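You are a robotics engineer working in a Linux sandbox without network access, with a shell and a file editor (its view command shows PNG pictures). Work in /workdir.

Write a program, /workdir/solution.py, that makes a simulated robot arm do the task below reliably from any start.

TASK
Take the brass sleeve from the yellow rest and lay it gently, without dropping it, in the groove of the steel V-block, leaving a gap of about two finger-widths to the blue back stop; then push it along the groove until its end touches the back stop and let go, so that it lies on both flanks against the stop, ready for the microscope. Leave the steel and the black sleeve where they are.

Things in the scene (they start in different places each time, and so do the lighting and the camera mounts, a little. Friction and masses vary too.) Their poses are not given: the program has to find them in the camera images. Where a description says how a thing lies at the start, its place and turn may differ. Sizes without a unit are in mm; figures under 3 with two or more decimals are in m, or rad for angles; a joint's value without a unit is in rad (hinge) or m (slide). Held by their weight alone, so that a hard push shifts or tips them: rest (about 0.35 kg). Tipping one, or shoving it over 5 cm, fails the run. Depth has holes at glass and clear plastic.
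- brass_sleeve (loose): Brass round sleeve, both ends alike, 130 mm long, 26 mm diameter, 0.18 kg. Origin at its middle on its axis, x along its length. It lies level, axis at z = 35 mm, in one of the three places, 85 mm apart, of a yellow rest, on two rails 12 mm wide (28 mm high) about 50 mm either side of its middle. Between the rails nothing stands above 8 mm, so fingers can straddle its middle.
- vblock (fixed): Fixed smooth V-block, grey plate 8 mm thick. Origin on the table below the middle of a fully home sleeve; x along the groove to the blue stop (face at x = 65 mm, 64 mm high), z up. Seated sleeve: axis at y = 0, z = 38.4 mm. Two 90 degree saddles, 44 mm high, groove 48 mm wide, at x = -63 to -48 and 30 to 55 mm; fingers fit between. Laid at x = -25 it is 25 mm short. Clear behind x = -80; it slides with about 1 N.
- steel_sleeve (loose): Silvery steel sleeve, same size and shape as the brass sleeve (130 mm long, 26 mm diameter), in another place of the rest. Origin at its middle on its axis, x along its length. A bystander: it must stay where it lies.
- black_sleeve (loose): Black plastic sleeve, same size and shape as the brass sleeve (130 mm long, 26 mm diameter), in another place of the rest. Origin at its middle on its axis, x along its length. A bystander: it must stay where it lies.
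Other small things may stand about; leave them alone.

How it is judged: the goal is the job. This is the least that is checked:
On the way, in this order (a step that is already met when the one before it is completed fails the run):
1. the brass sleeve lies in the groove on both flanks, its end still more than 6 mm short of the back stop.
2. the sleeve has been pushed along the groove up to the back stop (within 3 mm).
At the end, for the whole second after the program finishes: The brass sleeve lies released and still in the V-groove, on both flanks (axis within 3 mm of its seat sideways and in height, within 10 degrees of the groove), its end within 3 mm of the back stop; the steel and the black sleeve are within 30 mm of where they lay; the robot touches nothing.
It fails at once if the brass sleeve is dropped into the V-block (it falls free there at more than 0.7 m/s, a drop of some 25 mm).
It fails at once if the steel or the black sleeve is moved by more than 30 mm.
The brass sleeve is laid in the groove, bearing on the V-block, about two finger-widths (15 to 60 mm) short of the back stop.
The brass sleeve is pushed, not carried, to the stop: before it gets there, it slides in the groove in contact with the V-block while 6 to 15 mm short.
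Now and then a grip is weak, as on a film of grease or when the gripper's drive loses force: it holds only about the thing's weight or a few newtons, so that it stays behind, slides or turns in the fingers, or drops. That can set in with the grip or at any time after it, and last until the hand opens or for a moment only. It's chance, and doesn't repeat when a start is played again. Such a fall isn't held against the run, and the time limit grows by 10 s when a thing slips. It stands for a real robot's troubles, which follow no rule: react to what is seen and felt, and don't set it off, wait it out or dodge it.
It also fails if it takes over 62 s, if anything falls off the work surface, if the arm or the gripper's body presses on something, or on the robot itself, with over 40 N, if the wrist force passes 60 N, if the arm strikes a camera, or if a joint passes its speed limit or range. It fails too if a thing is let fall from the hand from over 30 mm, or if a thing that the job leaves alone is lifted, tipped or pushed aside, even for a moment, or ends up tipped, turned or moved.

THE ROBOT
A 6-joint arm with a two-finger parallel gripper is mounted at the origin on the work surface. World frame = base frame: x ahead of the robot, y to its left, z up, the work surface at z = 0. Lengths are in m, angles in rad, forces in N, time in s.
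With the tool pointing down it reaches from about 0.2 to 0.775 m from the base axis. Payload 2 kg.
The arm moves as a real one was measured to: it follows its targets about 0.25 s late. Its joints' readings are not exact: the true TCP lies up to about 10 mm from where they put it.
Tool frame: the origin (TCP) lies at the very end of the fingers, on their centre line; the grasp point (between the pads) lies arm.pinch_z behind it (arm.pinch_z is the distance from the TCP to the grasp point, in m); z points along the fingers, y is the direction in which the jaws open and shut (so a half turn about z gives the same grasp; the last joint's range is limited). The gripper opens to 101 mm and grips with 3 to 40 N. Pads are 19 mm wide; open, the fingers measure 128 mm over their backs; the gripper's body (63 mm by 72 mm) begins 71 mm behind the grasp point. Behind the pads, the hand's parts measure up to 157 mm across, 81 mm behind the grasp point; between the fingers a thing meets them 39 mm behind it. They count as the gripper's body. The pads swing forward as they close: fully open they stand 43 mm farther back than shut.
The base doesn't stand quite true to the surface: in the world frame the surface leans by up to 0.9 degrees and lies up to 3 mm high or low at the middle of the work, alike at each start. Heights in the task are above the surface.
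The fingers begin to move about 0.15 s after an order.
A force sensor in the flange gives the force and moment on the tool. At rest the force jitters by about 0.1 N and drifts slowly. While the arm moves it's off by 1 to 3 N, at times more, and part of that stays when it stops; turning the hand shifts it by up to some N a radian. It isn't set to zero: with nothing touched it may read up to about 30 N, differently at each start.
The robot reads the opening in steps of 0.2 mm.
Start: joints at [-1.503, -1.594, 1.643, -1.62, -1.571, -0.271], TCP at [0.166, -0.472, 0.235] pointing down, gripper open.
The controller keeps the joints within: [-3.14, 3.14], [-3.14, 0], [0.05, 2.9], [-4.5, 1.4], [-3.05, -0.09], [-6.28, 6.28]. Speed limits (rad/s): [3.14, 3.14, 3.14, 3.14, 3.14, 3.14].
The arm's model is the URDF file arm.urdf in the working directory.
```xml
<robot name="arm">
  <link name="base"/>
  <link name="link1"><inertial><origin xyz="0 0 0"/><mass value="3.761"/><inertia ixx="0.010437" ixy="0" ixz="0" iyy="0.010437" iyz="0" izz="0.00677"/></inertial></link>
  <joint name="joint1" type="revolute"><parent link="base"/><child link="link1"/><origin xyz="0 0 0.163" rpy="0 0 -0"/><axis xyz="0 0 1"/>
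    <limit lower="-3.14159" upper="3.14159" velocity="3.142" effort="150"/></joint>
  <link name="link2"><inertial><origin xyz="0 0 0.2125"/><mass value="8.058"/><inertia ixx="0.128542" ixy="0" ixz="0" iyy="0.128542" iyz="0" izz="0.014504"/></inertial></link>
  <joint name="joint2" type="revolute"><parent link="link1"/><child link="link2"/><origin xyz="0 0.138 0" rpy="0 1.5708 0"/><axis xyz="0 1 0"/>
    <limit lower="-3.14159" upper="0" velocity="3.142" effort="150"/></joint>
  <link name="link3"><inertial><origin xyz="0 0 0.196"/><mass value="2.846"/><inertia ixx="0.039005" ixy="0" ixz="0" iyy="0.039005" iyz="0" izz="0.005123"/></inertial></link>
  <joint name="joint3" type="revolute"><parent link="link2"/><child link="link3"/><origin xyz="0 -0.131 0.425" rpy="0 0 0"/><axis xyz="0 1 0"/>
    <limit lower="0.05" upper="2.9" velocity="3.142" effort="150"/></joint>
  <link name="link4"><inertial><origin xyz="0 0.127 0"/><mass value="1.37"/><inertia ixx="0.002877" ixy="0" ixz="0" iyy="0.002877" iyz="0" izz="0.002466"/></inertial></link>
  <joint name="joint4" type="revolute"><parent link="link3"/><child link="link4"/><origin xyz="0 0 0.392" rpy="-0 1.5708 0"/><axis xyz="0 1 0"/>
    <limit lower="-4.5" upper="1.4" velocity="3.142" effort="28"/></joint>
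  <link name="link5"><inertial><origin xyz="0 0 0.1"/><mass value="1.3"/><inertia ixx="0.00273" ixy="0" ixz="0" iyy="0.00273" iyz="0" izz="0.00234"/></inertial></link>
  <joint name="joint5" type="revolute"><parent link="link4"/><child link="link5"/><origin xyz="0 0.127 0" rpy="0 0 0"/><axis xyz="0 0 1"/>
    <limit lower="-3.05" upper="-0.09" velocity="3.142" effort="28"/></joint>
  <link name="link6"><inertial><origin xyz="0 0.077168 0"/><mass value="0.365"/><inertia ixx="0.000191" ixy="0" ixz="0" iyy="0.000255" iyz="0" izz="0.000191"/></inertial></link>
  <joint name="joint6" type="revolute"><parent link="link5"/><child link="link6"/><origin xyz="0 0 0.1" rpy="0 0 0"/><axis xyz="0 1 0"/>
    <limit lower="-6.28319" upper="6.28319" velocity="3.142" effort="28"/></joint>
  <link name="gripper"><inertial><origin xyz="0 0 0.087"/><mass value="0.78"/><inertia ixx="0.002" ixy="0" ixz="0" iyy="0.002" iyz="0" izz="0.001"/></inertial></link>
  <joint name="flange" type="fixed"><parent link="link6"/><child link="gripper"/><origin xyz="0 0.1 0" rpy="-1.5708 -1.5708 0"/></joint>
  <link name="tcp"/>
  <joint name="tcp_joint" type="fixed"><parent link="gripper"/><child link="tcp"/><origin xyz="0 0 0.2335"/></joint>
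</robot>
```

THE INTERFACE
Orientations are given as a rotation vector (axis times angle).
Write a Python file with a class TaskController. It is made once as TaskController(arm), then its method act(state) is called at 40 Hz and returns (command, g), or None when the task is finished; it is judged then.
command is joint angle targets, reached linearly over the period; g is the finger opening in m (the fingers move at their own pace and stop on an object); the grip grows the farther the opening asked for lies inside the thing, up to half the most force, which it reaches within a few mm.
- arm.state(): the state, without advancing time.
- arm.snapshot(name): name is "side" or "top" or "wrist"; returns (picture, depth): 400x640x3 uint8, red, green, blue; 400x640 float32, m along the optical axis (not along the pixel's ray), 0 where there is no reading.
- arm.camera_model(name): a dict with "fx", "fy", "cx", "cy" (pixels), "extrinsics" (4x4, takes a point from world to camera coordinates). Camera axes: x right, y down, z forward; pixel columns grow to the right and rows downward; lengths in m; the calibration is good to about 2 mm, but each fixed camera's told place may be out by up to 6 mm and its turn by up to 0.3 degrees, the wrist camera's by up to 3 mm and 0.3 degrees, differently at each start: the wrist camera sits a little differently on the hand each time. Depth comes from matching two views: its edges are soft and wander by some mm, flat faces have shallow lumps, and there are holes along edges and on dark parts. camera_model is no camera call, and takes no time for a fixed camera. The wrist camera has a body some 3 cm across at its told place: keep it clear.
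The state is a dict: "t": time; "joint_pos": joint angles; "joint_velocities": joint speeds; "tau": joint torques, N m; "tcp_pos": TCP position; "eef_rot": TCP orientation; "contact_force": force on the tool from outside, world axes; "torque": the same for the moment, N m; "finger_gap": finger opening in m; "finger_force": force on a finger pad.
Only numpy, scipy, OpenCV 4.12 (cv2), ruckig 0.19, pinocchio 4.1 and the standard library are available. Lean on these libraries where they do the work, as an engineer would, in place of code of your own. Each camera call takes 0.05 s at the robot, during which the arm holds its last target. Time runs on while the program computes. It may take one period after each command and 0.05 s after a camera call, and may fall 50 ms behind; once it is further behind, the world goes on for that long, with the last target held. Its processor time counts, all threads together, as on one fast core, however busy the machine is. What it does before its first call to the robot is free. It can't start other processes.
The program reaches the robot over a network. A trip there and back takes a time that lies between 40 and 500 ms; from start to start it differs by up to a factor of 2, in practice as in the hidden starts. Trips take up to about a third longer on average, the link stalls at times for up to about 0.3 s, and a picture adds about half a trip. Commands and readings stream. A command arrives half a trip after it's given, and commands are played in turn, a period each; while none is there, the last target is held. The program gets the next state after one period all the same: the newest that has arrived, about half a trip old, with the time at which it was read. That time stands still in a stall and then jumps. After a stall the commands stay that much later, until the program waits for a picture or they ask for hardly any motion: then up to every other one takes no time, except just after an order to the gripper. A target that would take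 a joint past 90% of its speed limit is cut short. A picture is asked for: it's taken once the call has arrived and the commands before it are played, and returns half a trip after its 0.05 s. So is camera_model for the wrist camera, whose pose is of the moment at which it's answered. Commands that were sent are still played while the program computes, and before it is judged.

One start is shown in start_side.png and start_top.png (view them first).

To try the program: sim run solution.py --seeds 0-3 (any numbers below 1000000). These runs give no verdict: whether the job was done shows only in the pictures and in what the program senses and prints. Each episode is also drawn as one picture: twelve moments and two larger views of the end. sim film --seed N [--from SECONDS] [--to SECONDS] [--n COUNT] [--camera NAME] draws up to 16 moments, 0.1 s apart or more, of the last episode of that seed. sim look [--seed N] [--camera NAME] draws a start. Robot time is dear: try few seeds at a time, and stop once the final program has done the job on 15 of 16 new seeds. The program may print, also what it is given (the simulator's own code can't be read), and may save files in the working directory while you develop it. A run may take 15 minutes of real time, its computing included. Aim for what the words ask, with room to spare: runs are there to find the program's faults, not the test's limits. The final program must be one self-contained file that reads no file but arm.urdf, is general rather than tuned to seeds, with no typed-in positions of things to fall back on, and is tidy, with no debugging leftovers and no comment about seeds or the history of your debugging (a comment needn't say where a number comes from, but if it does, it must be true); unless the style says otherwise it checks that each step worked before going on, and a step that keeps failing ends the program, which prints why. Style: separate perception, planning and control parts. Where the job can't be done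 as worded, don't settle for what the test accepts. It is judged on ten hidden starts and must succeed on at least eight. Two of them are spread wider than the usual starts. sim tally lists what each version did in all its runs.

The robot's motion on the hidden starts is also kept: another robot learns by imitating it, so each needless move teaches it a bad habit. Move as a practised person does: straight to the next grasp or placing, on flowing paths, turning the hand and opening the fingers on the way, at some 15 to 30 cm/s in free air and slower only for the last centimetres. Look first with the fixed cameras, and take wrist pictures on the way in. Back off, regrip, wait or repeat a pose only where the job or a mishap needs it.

View /workdir/start_side.png

View /workdir/start_top.png

```bash
cd /workdir; ls -la; sim --help; sim run --help; sim film --help; sim look --help; nproc; python3 -c "import matplotlib; print(matplotlib.__version__)"; python3 -V
```

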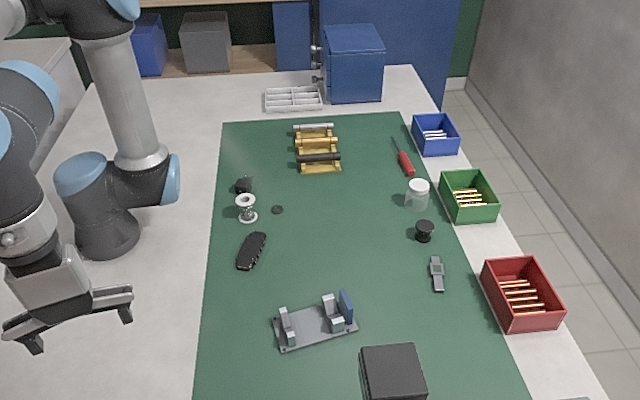

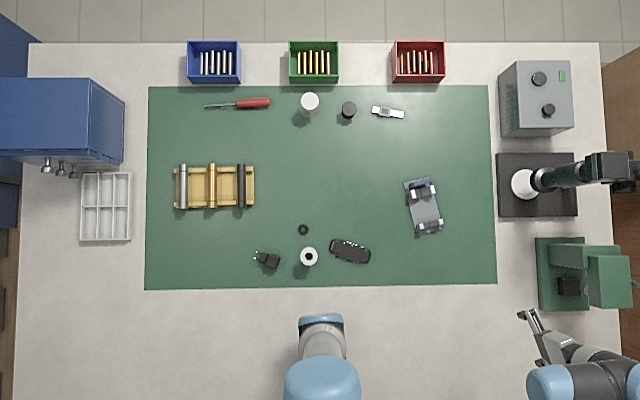

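```text
total 720
drwxr-xr-x  3 agent agent   4096 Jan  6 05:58 .
drwxr-xr-x 23 root  root    4096 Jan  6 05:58 ..
-rw-r--r--  1 agent agent   2854 Jan  1  1970 arm.urdf
drwxr-xr-x  2 agent agent   4096 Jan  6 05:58 pics
-rw-r--r--  1 agent agent 368740 Jan  1  1970 start_side.png
-rw-r--r--  1 agent agent 344652 Jan  1  1970 start_top.png
usage: sim [-h] {run,look,film,tally} ...

positional arguments:
  {run,look,film,tally}

options:
  -h, --help            show this help message and exit
usage: sim run [-h] [--seeds SEEDS] [--film] program

positional arguments:
  program

options:
  -h, --help     show this help message and exit
  --seeds SEEDS
  --film
usage: sim film [-h] [--seed SEED] [--from START] [--to STOP] [--n N]
                [--camera CAMERA]

options:
  -h, --help       show this help message and exit
  --seed SEED
  --from START
  --to STOP
  --n N
  --camera CAMERA
usage: sim look [-h] [--seed SEED] [--camera CAMERA]

options:
  -h, --help       show this help message and exit
  --seed SEED
  --camera CAMERA
4
Python 3.13.15
Traceback (most recent call last):
  File "<string>", line 1, in <module>
    import matplotlib; print(matplotlib.__version__)
    ^^^^^^^^^^^^^^^^^
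ModuleNotFoundError: No module named 'matplotlib'
```

```bash
cd /workdir; mkdir -p data dev; cat > dev/grab.py <<'E'
import numpy as np, pickle, time, os
class TaskController:
    def __init__(s, arm):
        s.arm=arm
        print([a for a in dir(arm) if not a.startswith('_')], arm.pinch_z)
        d={}
        st=arm.state(); print(st)
        for c in ('top','side','wrist'):
            d[c]=(arm.snapshot(c), arm.camera_model(c)); print(c, arm.state()['t'])
        d['st']=arm.state()
        pickle.dump(d,open('data/g%d.pkl'%(time.time()*1000),'wb'))
        print({c:d[c][1] for c in ('top','side','wrist')})
    def act(s,st): return None
E
sim run dev/grab.py --seeds 0-1; ls data pics; sim tally
```

```text
seed 0: ran (1.73 s)
  peaks (forces smoothed over 0.04 s; joint_speed as a share of its limit): {'wrist_N': 0.02, 'joint_speed': 0.0}
  printed:
    ['IKError', 'camera_model', 'pinch_z', 'snapshot', 'state'] 0.015
    {'t': 0.0, 'joint_pos': array([-1.5033  , -1.5939  ,  1.6434  , -1.6203  , -1.5708  , -0.271308]), 'joint_velocities': array([ 1.33739567e-03, -5.33501425e-04, -2.89389457e-03, -1.47323555e-03,
           -2.55086164e-03, -5.42226280e-05]), 'tau': array([-1.62172277e-01, -2.14347480e+01, -2.24810967e+01, -2.40910069e+00,
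           -2.01532708e-02,  1.20979039e-02]), 'tcp_pos': array([ 0.16618215, -0.47156848,  0.23499387]), 'eef_rot': array([ 2.56415865e+00, -1.81512048e+00, -8.30092444e-07]), 'contact_force': array([ 2.65245152,  4.72329707, -7.88761899]), 'torque': array([ 0.15431127, -0.01595384,  0.04298105]), 'finger_force': 0.0, 'finger_gap': 0.100772}
    top 0.1
    side 0.225
    wrist 0.4083
    {'top': {'fx': 400.22646236885686, 'fy': 400.22646236885686, 'cx': 320.35613468462026, 'cy': 198.06196340048317, 'extrinsics': array([[-0.00734591, -0.99997062, -0.00219026,  0.01620983],
           [-0.99509464,  0.00752615, -0.09864082,  0.53946596],
           [ 0.0986544 ,  0.00145491, -0.99512069,  1.14187583],
           [ 0.        ,  0.        ,  0.        ,  1.        ]])}, 'side': {'fx': 452.02352331375715, 'fy': 452.02352331375715, 'cx': 320.8365553357975, 'cy': 198.83397652606203, 'extrinsics': array([[ 0.9970564 , -0.0757881 ,  0.01160585, -0.53589318],
           [-0.04126389, -0.65800155, -0.75188513,  0.07166263],
           [ 0.06462061,  0.74919298, -0.65919197,  1.12781113],
           [ 0.        ,  0.        ,  0.        ,  1.        ]])}, 'wrist': {'fx': 289.38347481121014, 'fy': 289.38347481121014, 'cx': 322.16098214086463, 'cy': 201.60564979238626, 'extrinsics': array([[-0.9432111 , -0.33218893, -0.00182611, -0.00686033],
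           [-0.30658712,  0.86837508,  0.38978077,  0.38164965],
           [-0.12789511,  0.36820542, -0.92090587,  0.60593793],
           [ 0.        ,  0.        ,  0.        ,  1.        ]])}}
seed 1: ran (1.75 s)
  peaks (forces smoothed over 0.04 s; joint_speed as a share of its limit): {'wrist_N': 0.02, 'joint_speed': 0.0}
  printed:
    ['IKError', 'camera_model', 'pinch_z', 'snapshot', 'state'] 0.015
    {'t': 0.0, 'joint_pos': array([-1.5033  , -1.5939  ,  1.6434  , -1.6203  , -1.5708  , -0.271296]), 'joint_velocities': array([-0.00037812,  0.00067582, -0.00252801, -0.00054401,  0.00222288,
            0.00211036]), 'tau': array([-1.55593868e-01, -2.14745276e+01, -2.24660824e+01, -2.40459560e+00,
            1.33688381e-02,  2.82132072e-02]), 'tcp_pos': array([ 0.16618215, -0.47156848,  0.23499387]), 'eef_rot': array([ 2.56414776e+00, -1.81513586e+00, -8.30043739e-07]), 'contact_force': array([ 0.59985284, -4.77002342, -2.04113764]), 'torque': array([0.0142426 , 0.00159305, 0.01041991]), 'finger_force': 0.0, 'finger_gap': 0.100772}
    top 0.1083
    side 0.2417
    wrist 0.425
    {'top': {'fx': 400.22646236885686, 'fy': 400.22646236885686, 'cx': 320.35613468462026, 'cy': 198.06196340048317, 'extrinsics': array([[-0.02006953, -0.99977331, -0.0071094 ,  0.03773554],
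           [-0.99392678,  0.02072068, -0.10807498,  0.53459228],
           [ 0.10819779,  0.00489721, -0.99411733,  1.15933523],
           [ 0.        ,  0.        ,  0.        ,  1.        ]])}, 'side': {'fx': 452.02352331375715, 'fy': 452.02352331375715, 'cx': 320.8365553357975, 'cy': 198.83397652606203, 'extrinsics': array([[ 0.99495125, -0.09907774, -0.01598805, -0.53011316],
           [-0.07807382, -0.66403046, -0.7436182 ,  0.09725828],
           [ 0.06305946,  0.7411121 , -0.66841331,  1.1283044 ],
           [ 0.        ,  0.        ,  0.        ,  1.        ]])}, 'wrist': {'fx': 289.38347481121014, 'fy': 289.38347481121014, 'cx': 322.16098214086463, 'cy': 201.60564979238626, 'extrinsics': array([[-0.94321112, -0.33218888, -0.00182608, -0.00686221],
           [-0.30658704,  0.86837502,  0.38978098,  0.38164944],
           [-0.12789518,  0.36820561, -0.92090578,  0.60593744],
           [ 0.        ,  0.        ,  0.        ,  1.        ]])}}
2 run
data:
g1799215173618.pkl
g1799215173662.pkl

pics:
version 1, dev/grab.py: 2 runs, on seeds 0-1; peak wrist force 0 N, highest fall 0 mm, largest shift of a thing to be left alone 0 mm
The program as it stands hasn't run.
```

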